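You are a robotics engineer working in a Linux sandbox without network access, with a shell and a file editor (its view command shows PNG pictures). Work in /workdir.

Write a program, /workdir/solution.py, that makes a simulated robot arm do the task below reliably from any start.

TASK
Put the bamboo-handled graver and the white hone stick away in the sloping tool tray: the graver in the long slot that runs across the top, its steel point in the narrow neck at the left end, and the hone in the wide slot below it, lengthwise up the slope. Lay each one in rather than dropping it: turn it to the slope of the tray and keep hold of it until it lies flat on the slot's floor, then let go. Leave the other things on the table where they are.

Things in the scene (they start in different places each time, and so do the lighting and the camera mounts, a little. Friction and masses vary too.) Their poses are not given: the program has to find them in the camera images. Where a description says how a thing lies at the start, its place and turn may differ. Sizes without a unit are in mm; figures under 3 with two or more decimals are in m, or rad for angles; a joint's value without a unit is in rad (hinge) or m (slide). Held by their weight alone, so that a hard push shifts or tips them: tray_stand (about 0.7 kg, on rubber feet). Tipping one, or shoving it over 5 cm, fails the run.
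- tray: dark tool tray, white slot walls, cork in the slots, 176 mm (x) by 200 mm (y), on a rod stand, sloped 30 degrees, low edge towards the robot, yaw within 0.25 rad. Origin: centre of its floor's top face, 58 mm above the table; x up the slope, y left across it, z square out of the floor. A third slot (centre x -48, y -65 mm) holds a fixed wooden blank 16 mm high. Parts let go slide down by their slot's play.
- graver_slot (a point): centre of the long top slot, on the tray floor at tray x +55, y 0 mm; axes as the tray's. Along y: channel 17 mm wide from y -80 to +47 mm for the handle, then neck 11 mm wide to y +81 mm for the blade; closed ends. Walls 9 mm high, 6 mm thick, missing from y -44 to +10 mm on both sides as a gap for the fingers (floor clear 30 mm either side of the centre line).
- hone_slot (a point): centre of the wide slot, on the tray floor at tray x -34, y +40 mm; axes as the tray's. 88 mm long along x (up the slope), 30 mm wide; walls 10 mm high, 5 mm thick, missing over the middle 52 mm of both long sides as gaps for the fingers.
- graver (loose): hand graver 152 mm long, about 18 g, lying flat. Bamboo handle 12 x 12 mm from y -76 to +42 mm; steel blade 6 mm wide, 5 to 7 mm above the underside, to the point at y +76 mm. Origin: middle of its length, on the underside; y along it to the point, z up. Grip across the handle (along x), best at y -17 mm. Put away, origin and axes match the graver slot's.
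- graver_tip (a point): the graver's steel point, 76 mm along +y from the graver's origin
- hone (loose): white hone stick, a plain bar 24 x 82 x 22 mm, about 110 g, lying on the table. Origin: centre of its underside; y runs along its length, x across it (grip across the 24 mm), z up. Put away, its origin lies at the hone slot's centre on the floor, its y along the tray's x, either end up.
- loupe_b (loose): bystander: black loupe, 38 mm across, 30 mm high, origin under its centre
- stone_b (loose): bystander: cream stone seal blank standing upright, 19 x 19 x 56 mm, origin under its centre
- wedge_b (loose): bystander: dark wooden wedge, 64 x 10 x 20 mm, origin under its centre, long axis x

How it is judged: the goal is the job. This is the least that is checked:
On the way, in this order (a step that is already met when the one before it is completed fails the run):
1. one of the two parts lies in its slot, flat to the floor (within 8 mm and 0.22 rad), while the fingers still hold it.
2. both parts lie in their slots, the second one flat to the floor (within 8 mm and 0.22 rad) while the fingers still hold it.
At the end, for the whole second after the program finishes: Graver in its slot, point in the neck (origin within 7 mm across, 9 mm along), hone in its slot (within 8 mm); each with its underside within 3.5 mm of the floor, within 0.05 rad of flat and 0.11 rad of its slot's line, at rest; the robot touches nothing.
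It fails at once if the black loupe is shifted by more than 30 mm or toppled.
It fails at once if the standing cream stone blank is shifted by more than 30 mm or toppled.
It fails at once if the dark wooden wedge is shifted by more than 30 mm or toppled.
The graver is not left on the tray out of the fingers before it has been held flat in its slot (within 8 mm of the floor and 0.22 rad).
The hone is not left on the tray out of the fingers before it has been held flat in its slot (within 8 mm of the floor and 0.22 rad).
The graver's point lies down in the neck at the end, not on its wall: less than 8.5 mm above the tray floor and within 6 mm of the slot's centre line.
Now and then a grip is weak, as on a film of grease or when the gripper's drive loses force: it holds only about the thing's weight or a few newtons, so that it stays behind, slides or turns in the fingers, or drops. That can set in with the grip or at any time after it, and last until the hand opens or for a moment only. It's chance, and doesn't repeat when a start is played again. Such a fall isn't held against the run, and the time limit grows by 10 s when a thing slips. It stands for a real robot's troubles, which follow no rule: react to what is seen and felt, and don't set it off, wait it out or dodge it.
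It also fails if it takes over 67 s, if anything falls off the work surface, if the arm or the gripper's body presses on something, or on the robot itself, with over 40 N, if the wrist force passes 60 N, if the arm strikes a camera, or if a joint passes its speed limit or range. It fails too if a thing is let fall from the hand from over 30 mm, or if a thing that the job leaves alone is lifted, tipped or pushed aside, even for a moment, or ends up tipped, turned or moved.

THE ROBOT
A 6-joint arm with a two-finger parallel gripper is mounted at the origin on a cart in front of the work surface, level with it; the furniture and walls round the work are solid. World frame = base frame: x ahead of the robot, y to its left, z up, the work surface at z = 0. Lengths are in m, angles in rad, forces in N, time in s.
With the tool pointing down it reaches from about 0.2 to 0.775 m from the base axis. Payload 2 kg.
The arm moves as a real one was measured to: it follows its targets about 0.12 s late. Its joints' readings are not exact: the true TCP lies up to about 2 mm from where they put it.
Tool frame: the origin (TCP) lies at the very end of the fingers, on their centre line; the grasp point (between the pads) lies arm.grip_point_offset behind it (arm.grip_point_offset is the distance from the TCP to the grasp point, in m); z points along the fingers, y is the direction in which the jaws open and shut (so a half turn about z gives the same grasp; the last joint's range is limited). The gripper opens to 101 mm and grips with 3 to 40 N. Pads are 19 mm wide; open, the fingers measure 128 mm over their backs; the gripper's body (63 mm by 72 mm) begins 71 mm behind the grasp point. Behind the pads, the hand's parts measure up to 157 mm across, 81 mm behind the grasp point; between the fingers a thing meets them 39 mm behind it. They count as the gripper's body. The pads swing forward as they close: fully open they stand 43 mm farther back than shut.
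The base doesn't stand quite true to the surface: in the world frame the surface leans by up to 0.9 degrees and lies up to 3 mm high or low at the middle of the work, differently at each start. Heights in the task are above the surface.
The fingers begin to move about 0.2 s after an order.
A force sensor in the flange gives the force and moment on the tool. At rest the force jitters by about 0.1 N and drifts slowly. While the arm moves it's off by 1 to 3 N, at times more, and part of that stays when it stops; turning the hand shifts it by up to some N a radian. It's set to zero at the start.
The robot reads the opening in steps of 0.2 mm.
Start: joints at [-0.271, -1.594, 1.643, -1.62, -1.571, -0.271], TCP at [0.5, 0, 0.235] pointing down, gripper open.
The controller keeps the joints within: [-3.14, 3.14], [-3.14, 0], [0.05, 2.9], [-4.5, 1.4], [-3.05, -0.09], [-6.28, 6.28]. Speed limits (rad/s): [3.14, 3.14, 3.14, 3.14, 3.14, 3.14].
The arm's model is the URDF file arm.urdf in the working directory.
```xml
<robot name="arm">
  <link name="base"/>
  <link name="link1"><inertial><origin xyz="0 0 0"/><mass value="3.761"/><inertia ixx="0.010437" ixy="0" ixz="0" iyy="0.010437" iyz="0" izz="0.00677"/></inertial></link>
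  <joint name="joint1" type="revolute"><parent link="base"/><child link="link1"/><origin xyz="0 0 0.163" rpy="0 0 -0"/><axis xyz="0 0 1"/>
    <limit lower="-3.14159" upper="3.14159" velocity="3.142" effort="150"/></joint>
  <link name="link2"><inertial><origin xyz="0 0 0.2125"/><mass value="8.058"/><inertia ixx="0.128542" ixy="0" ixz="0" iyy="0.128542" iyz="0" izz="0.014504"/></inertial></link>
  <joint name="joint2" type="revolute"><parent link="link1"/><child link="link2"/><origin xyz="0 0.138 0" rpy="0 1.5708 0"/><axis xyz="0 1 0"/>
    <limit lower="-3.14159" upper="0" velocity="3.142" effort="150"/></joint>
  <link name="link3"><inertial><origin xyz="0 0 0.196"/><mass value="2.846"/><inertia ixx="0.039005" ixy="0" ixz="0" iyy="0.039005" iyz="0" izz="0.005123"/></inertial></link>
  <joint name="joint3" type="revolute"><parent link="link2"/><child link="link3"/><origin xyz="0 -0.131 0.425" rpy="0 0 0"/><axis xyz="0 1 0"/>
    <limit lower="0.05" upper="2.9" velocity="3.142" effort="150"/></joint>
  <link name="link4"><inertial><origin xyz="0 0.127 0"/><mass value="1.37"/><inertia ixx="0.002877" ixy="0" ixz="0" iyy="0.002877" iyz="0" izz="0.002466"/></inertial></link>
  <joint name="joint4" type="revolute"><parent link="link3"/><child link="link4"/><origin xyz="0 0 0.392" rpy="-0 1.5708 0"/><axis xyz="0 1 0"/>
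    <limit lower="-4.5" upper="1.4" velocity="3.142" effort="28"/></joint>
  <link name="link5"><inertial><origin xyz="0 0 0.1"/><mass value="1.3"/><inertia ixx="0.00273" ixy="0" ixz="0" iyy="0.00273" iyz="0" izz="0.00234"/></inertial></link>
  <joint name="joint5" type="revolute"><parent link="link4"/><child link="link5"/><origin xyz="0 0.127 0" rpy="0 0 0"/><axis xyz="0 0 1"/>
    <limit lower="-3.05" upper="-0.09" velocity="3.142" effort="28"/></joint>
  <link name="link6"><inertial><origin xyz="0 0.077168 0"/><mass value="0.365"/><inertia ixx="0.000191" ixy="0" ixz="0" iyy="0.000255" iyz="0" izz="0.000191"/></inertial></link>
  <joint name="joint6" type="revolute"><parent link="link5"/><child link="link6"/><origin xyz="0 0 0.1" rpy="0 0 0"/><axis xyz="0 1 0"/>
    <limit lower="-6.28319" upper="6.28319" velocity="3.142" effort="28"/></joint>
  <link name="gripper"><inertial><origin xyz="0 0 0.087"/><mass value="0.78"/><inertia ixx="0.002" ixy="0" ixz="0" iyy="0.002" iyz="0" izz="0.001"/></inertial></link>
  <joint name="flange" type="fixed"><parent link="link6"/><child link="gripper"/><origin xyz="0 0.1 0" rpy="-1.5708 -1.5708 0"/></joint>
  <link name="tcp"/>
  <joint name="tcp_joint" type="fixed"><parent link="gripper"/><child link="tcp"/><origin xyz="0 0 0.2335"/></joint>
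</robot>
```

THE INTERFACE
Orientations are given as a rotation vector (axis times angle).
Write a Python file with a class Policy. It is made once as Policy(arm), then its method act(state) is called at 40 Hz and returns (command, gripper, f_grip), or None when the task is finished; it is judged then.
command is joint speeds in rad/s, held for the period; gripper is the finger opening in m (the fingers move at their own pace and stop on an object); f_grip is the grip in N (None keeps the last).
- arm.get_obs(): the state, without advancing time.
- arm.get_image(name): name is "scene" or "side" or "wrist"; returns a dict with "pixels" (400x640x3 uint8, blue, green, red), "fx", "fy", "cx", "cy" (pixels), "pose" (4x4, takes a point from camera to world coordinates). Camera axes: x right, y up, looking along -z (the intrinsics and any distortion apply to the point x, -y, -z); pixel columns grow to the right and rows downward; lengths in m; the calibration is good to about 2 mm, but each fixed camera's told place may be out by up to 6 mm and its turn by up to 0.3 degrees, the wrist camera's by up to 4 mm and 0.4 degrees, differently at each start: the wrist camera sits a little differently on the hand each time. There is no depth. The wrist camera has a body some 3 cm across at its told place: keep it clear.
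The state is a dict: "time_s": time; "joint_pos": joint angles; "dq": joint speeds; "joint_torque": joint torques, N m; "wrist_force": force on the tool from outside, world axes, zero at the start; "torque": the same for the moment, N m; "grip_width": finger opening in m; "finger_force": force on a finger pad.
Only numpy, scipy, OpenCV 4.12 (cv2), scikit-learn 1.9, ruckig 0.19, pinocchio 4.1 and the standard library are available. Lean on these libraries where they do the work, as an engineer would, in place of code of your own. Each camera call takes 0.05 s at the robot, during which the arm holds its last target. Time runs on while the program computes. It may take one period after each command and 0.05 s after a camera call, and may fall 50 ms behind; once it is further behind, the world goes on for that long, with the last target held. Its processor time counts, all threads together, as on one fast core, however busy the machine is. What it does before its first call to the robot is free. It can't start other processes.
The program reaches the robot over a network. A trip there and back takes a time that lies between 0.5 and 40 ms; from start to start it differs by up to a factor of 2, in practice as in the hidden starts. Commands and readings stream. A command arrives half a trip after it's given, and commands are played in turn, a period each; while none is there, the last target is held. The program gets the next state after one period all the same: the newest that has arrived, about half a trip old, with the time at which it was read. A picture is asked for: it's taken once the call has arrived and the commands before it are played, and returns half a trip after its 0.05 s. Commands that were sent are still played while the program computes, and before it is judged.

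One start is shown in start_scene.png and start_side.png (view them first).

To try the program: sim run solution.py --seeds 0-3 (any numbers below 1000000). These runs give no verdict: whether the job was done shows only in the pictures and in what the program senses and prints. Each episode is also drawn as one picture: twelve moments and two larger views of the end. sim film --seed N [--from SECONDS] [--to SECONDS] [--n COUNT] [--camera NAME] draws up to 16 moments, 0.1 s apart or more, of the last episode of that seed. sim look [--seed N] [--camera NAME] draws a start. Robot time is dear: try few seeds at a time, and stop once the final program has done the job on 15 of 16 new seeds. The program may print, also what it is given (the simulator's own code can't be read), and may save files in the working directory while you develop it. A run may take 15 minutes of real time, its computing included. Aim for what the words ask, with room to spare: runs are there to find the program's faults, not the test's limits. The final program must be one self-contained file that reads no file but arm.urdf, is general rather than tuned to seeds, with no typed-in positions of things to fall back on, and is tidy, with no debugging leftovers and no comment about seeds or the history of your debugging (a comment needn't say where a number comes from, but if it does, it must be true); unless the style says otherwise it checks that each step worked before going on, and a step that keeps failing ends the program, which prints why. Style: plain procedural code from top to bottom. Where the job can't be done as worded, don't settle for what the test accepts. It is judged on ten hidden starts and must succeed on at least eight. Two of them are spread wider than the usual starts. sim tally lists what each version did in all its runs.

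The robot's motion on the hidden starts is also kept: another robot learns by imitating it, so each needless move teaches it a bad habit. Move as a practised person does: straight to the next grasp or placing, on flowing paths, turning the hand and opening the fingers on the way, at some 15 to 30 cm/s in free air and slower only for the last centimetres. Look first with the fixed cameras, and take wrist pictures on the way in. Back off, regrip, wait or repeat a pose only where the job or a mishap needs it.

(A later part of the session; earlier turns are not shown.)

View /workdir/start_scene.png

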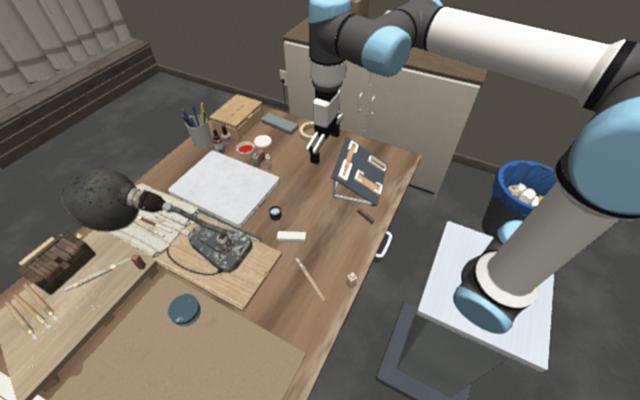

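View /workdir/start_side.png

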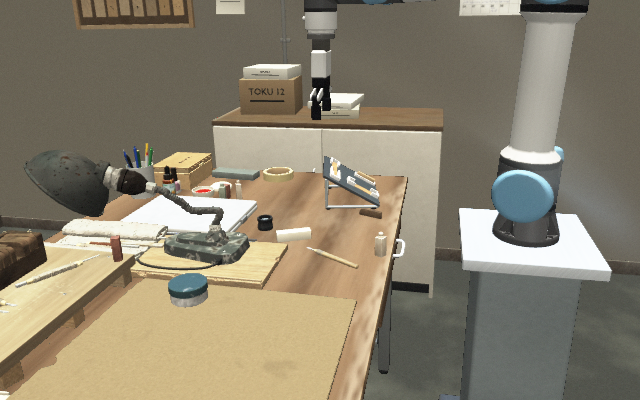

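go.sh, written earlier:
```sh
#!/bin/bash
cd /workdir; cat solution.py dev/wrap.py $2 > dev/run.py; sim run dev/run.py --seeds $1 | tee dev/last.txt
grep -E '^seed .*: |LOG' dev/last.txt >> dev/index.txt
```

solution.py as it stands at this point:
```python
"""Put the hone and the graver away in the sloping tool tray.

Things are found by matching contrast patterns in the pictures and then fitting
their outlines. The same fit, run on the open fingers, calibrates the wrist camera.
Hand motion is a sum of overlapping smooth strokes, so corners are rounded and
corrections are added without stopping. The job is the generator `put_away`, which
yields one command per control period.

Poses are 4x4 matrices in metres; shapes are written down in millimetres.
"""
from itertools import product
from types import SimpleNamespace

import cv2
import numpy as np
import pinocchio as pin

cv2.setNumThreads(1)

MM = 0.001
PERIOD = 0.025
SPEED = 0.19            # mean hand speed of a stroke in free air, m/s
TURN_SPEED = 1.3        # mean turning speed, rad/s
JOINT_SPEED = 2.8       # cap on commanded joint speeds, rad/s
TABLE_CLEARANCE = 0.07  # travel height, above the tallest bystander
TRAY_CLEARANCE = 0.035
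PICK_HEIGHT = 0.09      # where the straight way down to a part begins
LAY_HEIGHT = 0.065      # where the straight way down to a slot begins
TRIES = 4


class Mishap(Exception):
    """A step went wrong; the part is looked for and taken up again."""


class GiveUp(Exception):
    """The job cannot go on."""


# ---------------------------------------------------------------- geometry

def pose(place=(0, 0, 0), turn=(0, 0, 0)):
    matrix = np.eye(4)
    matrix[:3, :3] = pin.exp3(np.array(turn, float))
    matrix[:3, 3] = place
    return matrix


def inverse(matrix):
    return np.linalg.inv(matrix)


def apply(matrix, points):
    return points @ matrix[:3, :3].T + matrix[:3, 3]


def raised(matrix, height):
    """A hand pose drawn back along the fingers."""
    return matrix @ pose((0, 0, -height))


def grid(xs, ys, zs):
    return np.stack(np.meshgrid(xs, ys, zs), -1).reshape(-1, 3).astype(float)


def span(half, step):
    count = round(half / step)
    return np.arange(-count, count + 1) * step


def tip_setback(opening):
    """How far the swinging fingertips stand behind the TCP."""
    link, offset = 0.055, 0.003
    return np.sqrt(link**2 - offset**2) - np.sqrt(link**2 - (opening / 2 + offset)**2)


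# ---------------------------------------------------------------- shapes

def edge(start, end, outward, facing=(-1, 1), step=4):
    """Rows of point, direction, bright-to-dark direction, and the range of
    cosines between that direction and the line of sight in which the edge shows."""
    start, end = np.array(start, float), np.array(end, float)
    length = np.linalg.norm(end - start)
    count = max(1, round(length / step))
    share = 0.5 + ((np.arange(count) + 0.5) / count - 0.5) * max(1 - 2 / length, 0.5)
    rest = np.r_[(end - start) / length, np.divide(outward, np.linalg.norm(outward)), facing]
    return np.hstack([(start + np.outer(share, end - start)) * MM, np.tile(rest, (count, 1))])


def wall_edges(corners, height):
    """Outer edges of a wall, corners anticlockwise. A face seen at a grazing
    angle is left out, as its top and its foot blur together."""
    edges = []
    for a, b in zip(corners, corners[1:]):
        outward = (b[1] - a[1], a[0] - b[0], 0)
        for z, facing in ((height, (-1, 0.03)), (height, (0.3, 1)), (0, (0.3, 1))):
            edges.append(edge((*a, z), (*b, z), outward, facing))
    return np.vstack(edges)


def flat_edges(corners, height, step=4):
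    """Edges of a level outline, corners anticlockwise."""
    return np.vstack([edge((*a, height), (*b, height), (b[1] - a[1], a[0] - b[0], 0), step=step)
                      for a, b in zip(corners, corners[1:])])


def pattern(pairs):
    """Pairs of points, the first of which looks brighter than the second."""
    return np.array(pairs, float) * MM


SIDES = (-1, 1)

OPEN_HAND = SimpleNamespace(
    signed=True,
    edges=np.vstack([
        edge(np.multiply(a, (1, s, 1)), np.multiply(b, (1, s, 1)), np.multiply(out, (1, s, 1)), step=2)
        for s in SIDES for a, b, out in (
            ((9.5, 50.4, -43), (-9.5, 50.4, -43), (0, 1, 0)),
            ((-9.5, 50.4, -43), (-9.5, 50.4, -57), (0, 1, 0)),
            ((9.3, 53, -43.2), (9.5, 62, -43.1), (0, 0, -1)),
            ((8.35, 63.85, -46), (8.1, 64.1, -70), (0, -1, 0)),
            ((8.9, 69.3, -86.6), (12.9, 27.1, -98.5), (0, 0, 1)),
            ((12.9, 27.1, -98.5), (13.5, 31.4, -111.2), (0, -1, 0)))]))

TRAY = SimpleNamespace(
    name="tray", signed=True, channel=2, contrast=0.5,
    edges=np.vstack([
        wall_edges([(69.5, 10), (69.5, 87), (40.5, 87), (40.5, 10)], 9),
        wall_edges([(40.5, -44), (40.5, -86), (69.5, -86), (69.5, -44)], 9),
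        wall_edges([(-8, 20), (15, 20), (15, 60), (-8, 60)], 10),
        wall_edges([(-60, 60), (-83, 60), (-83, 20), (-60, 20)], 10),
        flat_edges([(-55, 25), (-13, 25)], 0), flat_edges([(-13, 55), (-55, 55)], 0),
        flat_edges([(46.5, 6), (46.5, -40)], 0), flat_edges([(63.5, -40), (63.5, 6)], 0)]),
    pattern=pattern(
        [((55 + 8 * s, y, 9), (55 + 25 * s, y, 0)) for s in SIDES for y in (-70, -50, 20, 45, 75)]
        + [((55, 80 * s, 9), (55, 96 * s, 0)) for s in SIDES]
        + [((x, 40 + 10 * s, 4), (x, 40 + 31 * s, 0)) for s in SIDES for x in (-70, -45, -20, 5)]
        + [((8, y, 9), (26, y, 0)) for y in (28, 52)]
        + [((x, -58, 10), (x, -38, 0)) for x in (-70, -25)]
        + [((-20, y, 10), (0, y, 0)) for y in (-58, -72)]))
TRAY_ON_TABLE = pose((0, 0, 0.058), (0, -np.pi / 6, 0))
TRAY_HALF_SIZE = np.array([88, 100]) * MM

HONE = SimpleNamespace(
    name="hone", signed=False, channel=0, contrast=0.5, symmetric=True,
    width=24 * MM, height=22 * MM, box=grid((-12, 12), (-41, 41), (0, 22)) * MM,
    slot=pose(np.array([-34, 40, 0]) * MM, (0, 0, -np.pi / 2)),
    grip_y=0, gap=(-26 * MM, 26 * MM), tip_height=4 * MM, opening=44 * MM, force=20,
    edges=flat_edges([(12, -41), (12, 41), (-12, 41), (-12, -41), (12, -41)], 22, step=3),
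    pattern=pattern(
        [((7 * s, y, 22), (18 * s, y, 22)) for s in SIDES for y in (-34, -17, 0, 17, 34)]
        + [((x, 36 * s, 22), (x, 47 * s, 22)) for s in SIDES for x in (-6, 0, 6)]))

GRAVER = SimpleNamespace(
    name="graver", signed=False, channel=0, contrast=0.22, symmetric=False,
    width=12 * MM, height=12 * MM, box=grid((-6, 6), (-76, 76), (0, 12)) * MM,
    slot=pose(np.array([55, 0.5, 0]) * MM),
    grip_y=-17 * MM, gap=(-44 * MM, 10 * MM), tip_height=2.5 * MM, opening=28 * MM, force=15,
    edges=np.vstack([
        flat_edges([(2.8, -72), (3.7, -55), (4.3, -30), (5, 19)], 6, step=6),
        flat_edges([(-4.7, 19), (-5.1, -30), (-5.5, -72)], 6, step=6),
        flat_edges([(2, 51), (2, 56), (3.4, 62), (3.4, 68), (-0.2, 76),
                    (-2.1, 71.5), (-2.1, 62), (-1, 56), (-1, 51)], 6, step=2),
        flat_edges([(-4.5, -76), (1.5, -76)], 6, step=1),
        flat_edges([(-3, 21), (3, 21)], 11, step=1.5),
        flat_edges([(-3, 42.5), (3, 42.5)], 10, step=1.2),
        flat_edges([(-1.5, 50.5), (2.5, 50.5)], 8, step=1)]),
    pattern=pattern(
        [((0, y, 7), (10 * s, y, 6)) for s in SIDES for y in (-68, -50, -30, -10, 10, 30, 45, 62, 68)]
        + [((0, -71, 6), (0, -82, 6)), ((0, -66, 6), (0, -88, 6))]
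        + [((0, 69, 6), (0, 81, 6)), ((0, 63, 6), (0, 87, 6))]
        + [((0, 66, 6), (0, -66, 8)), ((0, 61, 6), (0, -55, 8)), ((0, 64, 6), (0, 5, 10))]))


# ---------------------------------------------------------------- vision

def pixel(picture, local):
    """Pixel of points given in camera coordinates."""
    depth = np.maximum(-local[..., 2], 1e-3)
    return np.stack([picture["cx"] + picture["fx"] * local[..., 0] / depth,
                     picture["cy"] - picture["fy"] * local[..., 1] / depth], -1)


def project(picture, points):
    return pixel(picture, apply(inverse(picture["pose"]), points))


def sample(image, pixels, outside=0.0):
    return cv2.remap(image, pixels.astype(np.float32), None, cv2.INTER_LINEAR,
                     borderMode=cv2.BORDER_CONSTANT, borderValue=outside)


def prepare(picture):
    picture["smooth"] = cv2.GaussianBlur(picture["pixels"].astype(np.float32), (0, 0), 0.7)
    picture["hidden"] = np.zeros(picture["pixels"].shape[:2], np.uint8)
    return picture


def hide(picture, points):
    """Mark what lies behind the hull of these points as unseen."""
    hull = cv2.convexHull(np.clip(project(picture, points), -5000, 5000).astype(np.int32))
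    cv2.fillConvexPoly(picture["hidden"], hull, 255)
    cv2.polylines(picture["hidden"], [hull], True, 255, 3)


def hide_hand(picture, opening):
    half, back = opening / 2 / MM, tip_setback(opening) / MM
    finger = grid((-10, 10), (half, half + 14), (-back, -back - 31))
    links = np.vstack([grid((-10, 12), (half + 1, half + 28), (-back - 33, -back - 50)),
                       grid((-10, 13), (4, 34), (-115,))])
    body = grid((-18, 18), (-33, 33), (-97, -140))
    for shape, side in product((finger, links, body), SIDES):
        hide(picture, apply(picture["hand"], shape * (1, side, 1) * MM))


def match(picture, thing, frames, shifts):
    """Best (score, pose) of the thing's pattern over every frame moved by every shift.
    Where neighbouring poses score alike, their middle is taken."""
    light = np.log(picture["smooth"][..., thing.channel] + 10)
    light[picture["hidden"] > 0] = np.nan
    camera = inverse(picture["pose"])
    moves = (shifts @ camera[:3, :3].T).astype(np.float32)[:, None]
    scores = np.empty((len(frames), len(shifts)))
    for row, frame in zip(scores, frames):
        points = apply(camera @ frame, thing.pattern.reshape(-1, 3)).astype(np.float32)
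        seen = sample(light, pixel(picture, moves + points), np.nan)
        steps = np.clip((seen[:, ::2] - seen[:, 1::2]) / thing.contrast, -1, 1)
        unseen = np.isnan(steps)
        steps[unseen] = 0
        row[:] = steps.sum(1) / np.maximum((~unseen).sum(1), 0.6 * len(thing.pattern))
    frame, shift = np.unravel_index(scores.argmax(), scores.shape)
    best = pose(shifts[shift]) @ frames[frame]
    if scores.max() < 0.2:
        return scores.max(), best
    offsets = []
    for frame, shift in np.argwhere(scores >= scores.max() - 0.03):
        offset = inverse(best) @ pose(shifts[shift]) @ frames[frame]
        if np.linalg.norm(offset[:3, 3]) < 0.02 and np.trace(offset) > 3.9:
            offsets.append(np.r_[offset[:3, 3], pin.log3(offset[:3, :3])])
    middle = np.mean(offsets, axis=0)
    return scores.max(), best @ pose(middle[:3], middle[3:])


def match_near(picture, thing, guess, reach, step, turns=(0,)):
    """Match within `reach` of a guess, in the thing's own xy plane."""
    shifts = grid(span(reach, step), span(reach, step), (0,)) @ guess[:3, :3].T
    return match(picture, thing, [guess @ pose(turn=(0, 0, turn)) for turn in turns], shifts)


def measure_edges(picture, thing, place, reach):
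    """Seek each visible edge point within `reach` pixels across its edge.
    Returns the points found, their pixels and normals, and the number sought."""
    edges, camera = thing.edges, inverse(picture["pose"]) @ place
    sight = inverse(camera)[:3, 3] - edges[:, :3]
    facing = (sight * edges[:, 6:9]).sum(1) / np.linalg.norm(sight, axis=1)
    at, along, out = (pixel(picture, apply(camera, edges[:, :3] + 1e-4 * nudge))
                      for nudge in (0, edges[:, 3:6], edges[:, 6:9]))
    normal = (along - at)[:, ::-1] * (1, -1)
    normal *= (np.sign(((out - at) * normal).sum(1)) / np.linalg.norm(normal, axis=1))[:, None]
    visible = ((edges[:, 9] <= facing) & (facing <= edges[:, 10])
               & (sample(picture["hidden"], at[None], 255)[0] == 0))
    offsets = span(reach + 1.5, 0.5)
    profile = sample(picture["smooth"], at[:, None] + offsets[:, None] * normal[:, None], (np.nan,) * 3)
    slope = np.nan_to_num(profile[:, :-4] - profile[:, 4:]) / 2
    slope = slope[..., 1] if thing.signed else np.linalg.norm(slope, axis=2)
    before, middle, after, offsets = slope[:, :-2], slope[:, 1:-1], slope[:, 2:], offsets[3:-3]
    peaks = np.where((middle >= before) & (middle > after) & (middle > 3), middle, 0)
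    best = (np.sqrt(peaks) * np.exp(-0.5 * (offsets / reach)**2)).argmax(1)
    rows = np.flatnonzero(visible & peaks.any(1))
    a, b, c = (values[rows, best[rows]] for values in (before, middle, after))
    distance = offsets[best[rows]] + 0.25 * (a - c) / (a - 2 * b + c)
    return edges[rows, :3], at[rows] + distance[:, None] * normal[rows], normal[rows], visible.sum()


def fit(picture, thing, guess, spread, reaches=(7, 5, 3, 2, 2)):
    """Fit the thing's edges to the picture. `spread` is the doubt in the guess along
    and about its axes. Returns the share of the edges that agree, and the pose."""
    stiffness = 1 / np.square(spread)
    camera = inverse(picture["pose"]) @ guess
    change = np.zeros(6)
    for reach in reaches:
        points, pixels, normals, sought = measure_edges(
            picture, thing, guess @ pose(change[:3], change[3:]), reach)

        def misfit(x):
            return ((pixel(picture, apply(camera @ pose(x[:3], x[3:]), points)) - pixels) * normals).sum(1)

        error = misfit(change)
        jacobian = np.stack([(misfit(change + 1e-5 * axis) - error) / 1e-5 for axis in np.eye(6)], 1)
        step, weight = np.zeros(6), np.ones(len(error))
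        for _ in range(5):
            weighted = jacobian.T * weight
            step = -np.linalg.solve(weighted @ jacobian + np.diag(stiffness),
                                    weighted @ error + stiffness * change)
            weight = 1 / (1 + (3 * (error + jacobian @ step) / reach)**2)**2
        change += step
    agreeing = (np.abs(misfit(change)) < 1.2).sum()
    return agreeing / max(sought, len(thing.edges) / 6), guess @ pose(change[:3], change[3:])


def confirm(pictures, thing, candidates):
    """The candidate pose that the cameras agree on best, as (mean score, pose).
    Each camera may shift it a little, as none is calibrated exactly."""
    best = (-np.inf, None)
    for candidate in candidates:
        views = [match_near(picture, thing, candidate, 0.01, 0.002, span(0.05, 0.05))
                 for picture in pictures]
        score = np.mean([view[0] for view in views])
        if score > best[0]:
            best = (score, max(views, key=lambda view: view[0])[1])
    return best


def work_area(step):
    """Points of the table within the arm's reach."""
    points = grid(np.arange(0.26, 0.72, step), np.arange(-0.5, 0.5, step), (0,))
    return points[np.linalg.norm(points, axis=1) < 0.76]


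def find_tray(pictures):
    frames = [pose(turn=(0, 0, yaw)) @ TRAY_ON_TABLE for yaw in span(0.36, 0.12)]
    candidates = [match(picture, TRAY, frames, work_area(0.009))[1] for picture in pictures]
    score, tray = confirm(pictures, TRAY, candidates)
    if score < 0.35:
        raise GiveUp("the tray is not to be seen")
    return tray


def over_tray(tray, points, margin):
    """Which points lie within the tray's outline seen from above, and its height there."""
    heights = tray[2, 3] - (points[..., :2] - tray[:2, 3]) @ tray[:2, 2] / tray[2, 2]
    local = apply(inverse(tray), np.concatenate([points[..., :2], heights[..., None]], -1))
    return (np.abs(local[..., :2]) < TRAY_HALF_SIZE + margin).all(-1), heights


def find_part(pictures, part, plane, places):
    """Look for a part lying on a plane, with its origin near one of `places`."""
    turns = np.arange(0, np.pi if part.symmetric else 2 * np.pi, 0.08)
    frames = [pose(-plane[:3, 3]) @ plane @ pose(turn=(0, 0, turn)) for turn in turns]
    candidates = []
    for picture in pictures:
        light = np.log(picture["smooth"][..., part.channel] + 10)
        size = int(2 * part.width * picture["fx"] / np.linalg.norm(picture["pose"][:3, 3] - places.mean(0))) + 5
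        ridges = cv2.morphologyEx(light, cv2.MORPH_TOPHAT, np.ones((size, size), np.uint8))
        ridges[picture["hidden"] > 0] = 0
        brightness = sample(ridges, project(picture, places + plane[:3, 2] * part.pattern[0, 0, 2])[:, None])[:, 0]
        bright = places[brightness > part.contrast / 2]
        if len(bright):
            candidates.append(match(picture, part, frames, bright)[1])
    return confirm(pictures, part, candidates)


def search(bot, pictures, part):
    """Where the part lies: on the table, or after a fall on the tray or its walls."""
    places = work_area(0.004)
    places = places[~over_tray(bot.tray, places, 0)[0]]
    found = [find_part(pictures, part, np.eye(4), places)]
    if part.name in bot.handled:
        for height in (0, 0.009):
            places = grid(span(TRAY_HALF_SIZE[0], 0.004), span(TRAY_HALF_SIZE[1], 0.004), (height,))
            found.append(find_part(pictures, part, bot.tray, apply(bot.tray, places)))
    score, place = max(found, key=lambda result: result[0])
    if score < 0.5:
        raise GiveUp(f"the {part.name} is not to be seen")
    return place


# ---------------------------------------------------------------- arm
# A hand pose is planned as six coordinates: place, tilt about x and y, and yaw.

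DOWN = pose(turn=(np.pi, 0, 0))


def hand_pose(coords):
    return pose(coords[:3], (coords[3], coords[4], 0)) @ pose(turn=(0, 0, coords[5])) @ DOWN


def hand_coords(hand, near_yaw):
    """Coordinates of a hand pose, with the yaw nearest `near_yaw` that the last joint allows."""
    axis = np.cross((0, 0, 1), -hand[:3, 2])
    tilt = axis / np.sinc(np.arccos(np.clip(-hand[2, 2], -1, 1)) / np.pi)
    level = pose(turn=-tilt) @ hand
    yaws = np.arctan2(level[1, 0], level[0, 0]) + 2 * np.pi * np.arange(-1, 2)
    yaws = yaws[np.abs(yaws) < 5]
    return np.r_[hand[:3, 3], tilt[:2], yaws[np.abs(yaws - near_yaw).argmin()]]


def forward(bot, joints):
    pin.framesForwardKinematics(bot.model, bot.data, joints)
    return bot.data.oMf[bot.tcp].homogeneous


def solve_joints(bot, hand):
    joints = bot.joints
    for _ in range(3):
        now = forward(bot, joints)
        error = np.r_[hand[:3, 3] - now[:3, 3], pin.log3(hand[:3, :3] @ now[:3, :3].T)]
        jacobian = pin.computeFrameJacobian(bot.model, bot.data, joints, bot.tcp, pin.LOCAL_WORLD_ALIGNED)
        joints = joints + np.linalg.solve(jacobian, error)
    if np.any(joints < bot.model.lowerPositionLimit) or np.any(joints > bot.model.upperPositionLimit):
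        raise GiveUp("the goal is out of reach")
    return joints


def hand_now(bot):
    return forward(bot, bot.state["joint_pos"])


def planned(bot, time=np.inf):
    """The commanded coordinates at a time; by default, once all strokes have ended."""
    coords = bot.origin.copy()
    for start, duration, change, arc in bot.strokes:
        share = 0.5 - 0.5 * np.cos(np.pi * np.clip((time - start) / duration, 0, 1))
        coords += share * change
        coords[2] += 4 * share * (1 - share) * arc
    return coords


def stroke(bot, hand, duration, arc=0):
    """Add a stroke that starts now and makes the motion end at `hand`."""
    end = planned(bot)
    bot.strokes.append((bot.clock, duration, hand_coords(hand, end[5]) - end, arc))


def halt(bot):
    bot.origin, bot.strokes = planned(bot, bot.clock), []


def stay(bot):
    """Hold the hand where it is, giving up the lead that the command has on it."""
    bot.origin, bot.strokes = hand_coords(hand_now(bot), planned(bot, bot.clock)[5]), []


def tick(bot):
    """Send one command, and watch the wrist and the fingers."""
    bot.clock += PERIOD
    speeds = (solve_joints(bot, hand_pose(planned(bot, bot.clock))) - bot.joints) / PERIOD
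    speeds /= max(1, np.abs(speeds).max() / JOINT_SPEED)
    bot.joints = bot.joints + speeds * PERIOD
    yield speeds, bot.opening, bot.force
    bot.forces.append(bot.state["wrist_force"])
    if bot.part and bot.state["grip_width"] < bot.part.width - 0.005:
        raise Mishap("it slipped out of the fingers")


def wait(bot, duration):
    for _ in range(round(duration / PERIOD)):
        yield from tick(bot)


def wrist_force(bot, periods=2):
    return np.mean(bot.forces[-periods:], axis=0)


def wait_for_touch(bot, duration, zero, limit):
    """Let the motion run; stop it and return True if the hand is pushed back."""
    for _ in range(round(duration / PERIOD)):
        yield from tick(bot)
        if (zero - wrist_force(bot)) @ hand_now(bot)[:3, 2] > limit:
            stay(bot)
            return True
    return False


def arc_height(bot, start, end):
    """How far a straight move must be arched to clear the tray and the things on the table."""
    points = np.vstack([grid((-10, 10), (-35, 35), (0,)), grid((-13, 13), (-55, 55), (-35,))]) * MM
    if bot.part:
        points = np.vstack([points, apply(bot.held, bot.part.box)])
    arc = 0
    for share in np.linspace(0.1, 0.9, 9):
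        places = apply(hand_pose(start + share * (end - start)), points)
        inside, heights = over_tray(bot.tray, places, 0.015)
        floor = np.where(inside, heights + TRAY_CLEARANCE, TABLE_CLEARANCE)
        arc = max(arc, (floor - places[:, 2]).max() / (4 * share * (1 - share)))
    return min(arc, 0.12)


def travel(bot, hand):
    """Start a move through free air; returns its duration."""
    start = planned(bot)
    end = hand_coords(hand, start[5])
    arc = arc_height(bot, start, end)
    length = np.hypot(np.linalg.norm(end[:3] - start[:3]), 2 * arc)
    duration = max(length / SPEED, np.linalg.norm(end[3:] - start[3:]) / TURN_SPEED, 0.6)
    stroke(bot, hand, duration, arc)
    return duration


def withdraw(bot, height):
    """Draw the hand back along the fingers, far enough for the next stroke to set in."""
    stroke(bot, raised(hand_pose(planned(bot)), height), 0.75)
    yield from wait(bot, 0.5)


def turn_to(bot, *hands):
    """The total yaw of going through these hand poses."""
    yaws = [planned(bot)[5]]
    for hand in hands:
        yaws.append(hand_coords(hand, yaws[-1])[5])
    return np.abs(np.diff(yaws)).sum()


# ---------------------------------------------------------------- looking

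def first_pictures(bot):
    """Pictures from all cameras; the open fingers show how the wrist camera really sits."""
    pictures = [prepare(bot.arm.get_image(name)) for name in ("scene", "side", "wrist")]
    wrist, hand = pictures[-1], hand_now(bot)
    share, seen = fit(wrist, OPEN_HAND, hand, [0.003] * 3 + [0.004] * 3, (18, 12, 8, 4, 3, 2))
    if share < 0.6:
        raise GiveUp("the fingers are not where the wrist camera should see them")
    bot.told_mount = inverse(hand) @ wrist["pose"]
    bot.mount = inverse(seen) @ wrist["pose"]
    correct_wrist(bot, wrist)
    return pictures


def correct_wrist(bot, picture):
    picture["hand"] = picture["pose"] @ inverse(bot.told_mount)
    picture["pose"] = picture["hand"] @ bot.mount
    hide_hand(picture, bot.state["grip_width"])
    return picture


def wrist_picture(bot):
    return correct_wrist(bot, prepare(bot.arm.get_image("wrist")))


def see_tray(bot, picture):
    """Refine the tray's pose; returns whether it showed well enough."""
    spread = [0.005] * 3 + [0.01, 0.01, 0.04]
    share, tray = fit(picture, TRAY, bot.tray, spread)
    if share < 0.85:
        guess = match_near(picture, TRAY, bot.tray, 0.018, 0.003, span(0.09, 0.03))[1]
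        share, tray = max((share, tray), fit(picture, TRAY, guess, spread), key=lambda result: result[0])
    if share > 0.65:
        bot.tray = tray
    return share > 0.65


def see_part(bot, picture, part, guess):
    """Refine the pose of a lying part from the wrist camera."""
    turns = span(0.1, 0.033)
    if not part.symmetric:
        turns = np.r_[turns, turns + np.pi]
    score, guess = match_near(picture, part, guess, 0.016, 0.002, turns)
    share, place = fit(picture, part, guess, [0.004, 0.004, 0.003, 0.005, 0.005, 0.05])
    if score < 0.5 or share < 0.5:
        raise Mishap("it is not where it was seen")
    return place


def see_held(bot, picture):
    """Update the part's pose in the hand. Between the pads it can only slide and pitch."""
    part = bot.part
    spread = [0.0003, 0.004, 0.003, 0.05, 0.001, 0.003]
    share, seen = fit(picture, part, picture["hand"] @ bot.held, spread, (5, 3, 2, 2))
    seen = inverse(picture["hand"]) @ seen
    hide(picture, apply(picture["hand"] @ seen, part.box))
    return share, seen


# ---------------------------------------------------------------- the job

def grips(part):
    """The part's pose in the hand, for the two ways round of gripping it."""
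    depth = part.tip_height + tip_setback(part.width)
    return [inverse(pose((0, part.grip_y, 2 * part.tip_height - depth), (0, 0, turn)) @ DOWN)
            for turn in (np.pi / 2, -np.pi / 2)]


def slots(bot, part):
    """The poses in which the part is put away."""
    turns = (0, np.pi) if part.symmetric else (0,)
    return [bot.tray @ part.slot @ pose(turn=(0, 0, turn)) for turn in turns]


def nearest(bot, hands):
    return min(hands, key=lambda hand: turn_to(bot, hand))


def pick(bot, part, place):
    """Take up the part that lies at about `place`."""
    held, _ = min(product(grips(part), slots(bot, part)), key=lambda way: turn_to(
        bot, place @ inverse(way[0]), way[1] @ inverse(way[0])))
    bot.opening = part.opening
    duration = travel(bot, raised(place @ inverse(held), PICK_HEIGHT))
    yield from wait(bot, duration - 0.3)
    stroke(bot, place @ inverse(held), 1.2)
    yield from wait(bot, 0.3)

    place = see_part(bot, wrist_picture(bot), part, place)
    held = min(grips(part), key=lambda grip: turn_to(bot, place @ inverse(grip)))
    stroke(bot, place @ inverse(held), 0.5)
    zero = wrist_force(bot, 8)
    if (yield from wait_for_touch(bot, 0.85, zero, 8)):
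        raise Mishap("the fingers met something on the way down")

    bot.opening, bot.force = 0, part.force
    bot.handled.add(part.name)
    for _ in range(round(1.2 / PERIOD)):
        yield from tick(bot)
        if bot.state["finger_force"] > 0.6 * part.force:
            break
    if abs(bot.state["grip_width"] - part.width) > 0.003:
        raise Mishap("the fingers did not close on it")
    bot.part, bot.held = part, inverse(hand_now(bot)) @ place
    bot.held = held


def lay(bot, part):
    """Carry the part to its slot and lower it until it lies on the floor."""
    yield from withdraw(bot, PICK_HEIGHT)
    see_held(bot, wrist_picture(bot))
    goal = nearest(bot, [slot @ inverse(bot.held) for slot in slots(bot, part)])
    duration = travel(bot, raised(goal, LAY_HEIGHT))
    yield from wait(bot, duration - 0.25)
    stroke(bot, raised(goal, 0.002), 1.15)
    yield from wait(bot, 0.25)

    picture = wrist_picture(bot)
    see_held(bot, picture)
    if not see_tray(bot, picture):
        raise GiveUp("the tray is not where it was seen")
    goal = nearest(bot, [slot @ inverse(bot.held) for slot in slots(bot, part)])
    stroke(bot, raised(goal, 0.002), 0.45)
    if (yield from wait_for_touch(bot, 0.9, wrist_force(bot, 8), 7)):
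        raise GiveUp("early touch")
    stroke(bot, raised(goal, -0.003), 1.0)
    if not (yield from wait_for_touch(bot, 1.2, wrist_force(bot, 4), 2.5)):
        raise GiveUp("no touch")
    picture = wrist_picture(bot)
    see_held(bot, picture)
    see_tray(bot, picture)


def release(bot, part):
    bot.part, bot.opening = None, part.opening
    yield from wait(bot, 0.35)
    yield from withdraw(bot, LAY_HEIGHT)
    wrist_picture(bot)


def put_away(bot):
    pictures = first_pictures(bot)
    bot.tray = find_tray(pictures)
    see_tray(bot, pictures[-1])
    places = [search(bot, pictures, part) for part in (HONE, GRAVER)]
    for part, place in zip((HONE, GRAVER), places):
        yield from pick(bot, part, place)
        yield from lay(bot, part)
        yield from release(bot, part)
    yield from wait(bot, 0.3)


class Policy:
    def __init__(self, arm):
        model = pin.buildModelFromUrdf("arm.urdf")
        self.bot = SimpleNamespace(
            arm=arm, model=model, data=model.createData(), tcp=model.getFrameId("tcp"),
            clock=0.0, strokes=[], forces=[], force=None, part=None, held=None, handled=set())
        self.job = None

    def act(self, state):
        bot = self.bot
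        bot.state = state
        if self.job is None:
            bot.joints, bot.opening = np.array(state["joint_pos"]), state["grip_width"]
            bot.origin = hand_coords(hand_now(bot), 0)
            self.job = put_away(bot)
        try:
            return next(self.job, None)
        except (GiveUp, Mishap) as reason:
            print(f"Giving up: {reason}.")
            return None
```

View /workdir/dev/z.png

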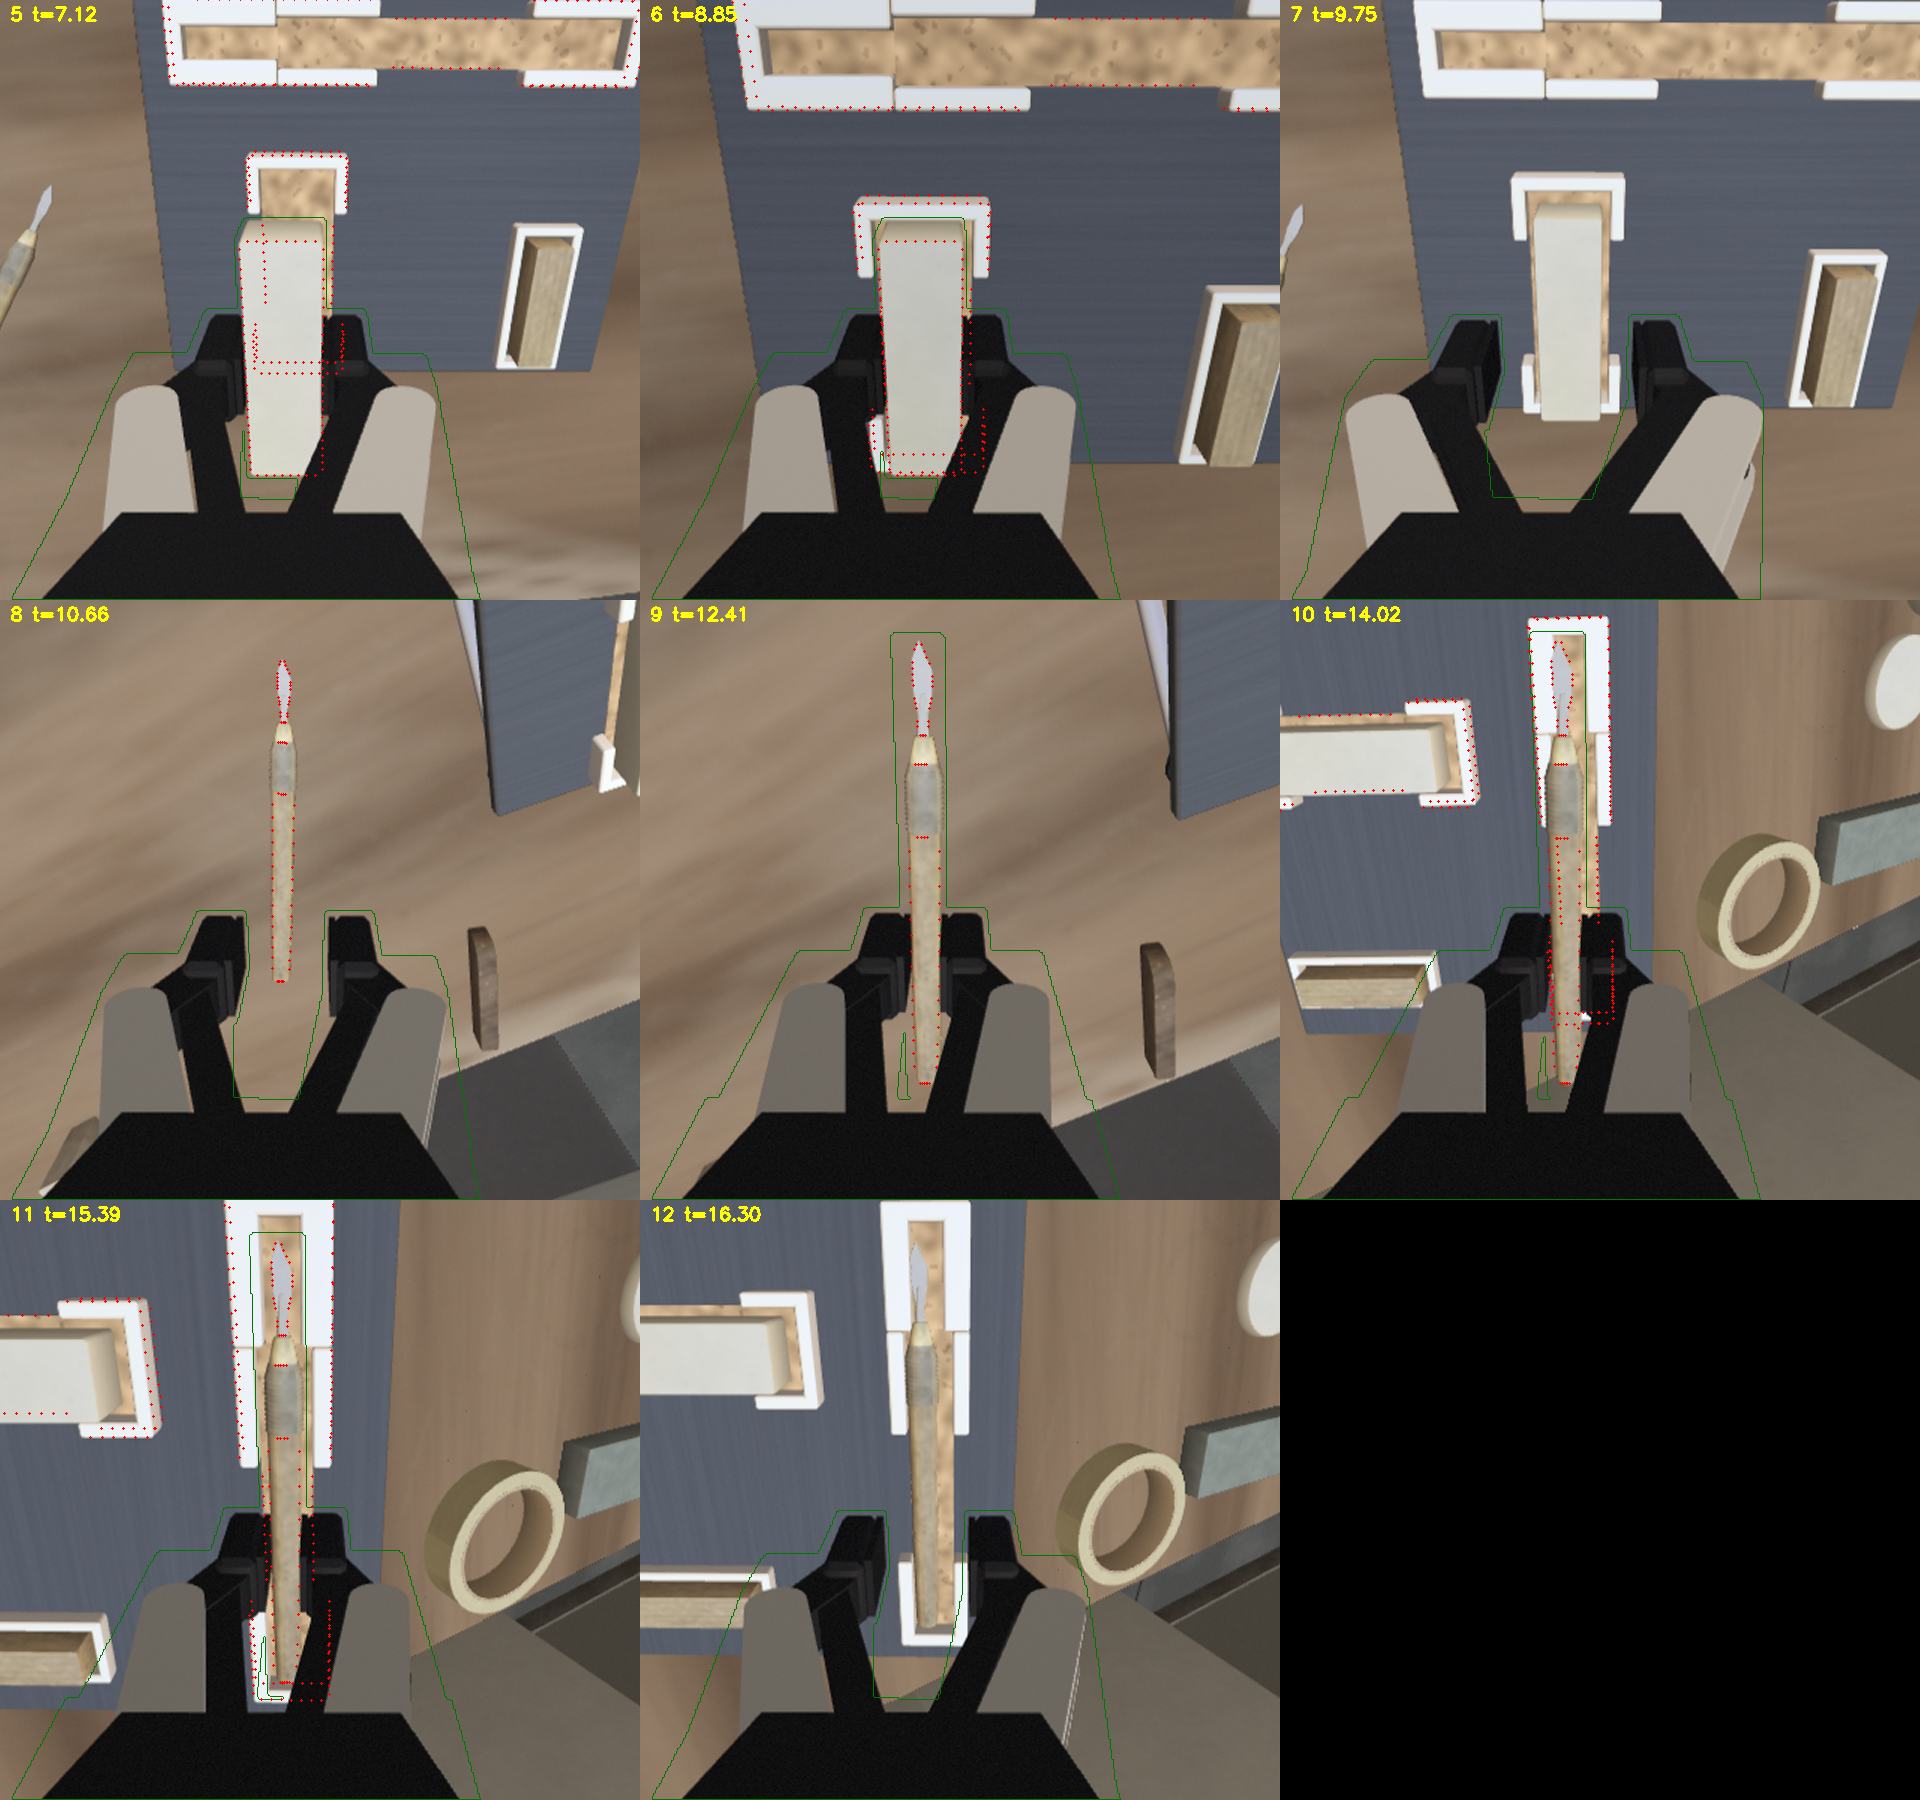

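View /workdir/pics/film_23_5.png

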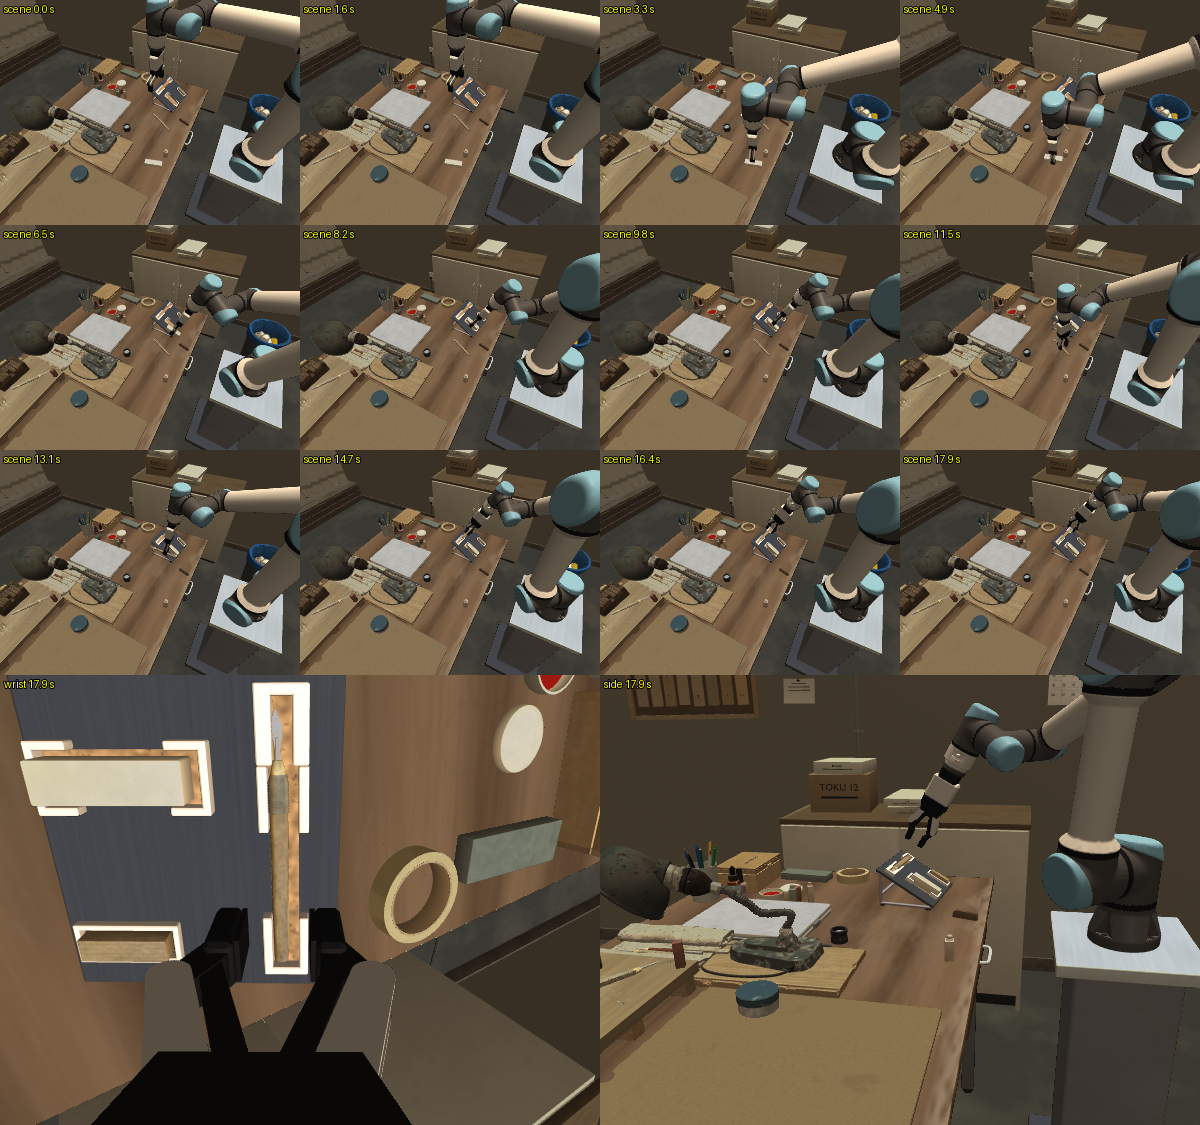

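```bash
cd /workdir; python - <<'E'
s=open('solution.py').read()
s=s.replace('''    spread = [0.005] * 3 + [0.01, 0.01, 0.04]
''','''    for part, place in bot.stowed:
        hide(picture, apply(place, part.box * 1.05))
    spread = [0.005] * 3 + [0.01, 0.01, 0.04]
''').replace("handled=set())","handled=set(), stowed=[])")
s=s.replace('''    wrist_picture(bot)


def put''','''    wrist_picture(bot)
    bot.stowed.append((part, bot.tray @ part.slot @ pose((0, -0.003, 0))))


def put''')
s=s.replace('''            stay(bot)
            return True''','''            stay(bot)
            yield from tick(bot)
            return True''')
open('solution.py','w').write(s)
E
dev/go.sh 0-4
```

```text
seed 0: ran (4.88 s, 1.07 s of it while the program computed)
  peaks (forces smoothed over 0.04 s; joint_speed as a share of its limit): {'wrist_N': 26.18, 'joint_speed': 0.71}
  printed:
    0.00 fit hand 1.00 d [-1.2  0.2 -3.3  4.9  0.1 -2.4] at [498.8  -0.2 238.3]
    0.00 fit tray 1.00 d [ 3.9 -0.7 -3.3 -0.3  4.5 36.4] at [ 562.8 -270.1   57.4]
    2.35 fit hone 0.89 d [ 0.2  0.1 -2.8  0.6  0.1 -0. ] at [487.1  85.7  -2.8]
    Giving up: the fingers did not close on it.
    LOG dev/log/14907565.pkl
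seed 1: ran (17.47 s, 1.0 s of it while the program computed)
  peaks (forces smoothed over 0.04 s; joint_speed as a share of its limit): {'wrist_N': 6.97, 'joint_speed': 0.36}
  printed:
    0.00 fit hand 1.00 d [-0.7 -3.6 -2.7  1.2 -0.4 -2.8] at [499.3   3.6 237.7]
    0.00 fit tray 0.86 d [ -0.2  -0.8   4.5 -10.    9.8  -7.1] at [ 574.9 -212.3   56.8]
    1.94 fit hone 1.00 d [-0.1  0.6 -1.8  1.1  0.3  3.1] at [508.3  32.8  -1.8]
    3.75 fit hone 0.97 d [-0.1  1.2 -1.1 22.6 -0.   1.3] at [507.5  32.1  45.1]
    4.96 fit hone 0.79 d [-0.2  1.  -0.8 23.7 -0.   1. ] at [ 507.9 -179.    93.4]
    4.96 fit tray 1.00 d [ -0.2  -0.6  -0.7 -13.5   1.8  -1.2] at [ 575.1 -212.8   56.1]
    6.47 fit hone 0.81 d [-0.1  0.9 -0.9 14.1 -0.   0.2] at [ 538.5 -178.8   38.6]
    6.47 fit tray 0.88 d [  0.2   0.2   0.1 -11.3  -0.7   0.3] at [ 575.2 -212.5   56.3]
    9.32 fit graver 0.79 d [ 0.2 -0.5  2.6 -1.7 -0.  18.2] at [439.7 174.3   2.6]
    11.10 fit graver 0.86 d [-0.2  0.4 -2.6 22.9 -0.   2.1] at [439.9 174.8  48.1]
    13.38 fit graver 0.88 d [-0.2  0.8 -1.2 32.3 -0.   2.3] at [ 591.5 -205.3  136. ]
    13.38 fit tray 0.89 d [ 0.2 -0.5 -0.3 -0.1  2.8 -0.8] at [ 575.6 -212.9   56.2]
    14.90 fit graver 0.98 d [-0.4  0.3 -0.  28.9 -0.   2.3] at [ 622.6 -204.1   83. ]
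    14.90 fit tray 0.92 d [ 0.3  0.3 -0.2 -9.3  2.3  2. ] at [ 575.9 -212.6   56.1]
    LOG dev/log/14917823.pkl
seed 2: ran (15.21 s, 1.22 s of it while the program computed)
  peaks (forces smoothed over 0.04 s; joint_speed as a share of its limit): {'wrist_N': 12.02, 'joint_speed': 0.57}
  printed:
    0.00 fit hand 1.00 d [-2.2 -0.1 -1.7 -3.5  0.4  1.7] at [497.8   0.1 236.7]
    0.00 fit tray 0.99 d [-2.4 -5.6 -7.8 -7.2  0.1  7.2] at [ 482.8 -165.2   54.5]
    2.25 fit hone 1.00 d [ 0.1  2.8 -3.4  0.6  0.2 -4. ] at [445.9  65.3  -3.4]
    4.06 fit hone 1.00 d [ 0.   1.3 -0.5 12.   0.   0.9] at [445.   64.4  44. ]
    5.06 fit hone 0.82 d [-0.   1.  -0.1  7.  -0.   0.5] at [ 431.6 -107.4   90.5]
    5.06 fit tray 1.00 d [ 0.8 -0.2 -0.1 -4.9  2.1 -1.3] at [ 483.5 -165.5   54.9]
    6.79 fit hone 0.82 d [0.1 0.6 0.6 6.  0.  0.4] at [ 463.3 -119.9   36.9]
    6.79 fit tray 0.98 d [ 0.   0.6 -0.5 -6.  -1.7  0.8] at [ 483.9 -164.9   54.4]
    9.68 fit graver 0.82 d [-0.4 -0.4 -1.6  0.3 -0.   0.6] at [346.5 253.4  -1.6]
    11.45 fit graver 0.96 d [  0.1  -0.9   1.  -22.5   0.    1.2] at [347.  252.6  47.5]
    13.86 fit graver 0.77 d [ 0.2 -2.   2.1 10.3  0.   0.7] at [ 497.7 -166.7  137.3]
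    13.86 fit tray 0.64 d [ 0.9  2.1 -2.5  1.8 -1.4  0.6] at [ 486.3 -163.3   52.7]
    13.86 fit tray 0.63 d [  4.8   5.7  -1.2   2.4   3.5 -44.7] at [ 485.2 -163.8   53.7]
    Giving up: the tray is not where it was seen.
    LOG dev/log/14913838.pkl
seed 3: ran (12.22 s, 1.22 s of it while the program computed)
  peaks (forces smoothed over 0.04 s; joint_speed as a share of its limit): {'wrist_N': 27.45, 'joint_speed': 0.48}
  printed:
    0.00 fit hand 1.00 d [ 1.2 -0.8 -3.5  2.5 -0.8 -0.9] at [501.2   0.8 238.5]
    0.00 fit tray 0.99 d [-6.  -1.6 -5.3  4.7 -5.9 14. ] at [ 473.6 -213.4   50.5]
    2.20 fit hone 1.00 d [ 0.1  2.3 -5.7 -0.   0.4  3.3] at [473.2  56.6  -5.7]
    4.01 fit hone 0.80 d [-0.2  0.1 -3.  10.  -0.   0.4] at [473.3  56.4  39.3]
    5.31 fit hone 0.80 d [-0.2  0.1 -3.  10.1 -0.   0.4] at [ 415.4 -168.6   83.9]
    5.31 fit tray 0.99 d [ 3.3  1.1  1.1 -4.2 -0.4  1.3] at [ 475.9 -212.2   53.1]
    6.39 fit hone 0.83 d [-0.  -0.2 -2.6  0.1 -0.   0. ] at [ 446.6 -172.5   35.6]
    6.39 fit tray 1.00 d [ 0.3  0.2  0.6 -0.1  3.8  0.8] at [ 475.8 -212.    53.7]
    9.72 fit graver 0.93 d [ 0.7  2.5 -6.  -1.3  0.1  7.4] at [415.6 265.8  -6. ]
    Giving up: the fingers did not close on it.
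    LOG dev/log/14911684.pkl
seed 4: ran (4.83 s, 1.25 s of it while the program computed)
  peaks (forces smoothed over 0.04 s; joint_speed as a share of its limit): {'wrist_N': 33.37, 'joint_speed': 0.23}
  printed:
    0.00 fit hand 1.00 d [ 1.  -0.9  1.3  1.9 -0.4 -4. ] at [501.    0.9 233.7]
    0.00 fit tray 0.99 d [  0.7   1.9  -0.2   2.7  10.9 -25.2] at [506.2 -88.1  59.8]
    2.29 fit hone 0.93 d [-0.2 -0.4 -1.4  1.2  0.2  0.1] at [446.8  72.8  -1.4]
    Giving up: the fingers did not close on it.
    LOG dev/log/14911326.pkl
seed 0 drawn, picture: /workdir/pics/film_28_0.png
seed 1 drawn, picture: /workdir/pics/film_28_1.png
seed 2 drawn, picture: /workdir/pics/film_28_2.png
seed 3 drawn, picture: /workdir/pics/film_28_3.png
seed 4 drawn, picture: /workdir/pics/film_28_4.png
5 run
```

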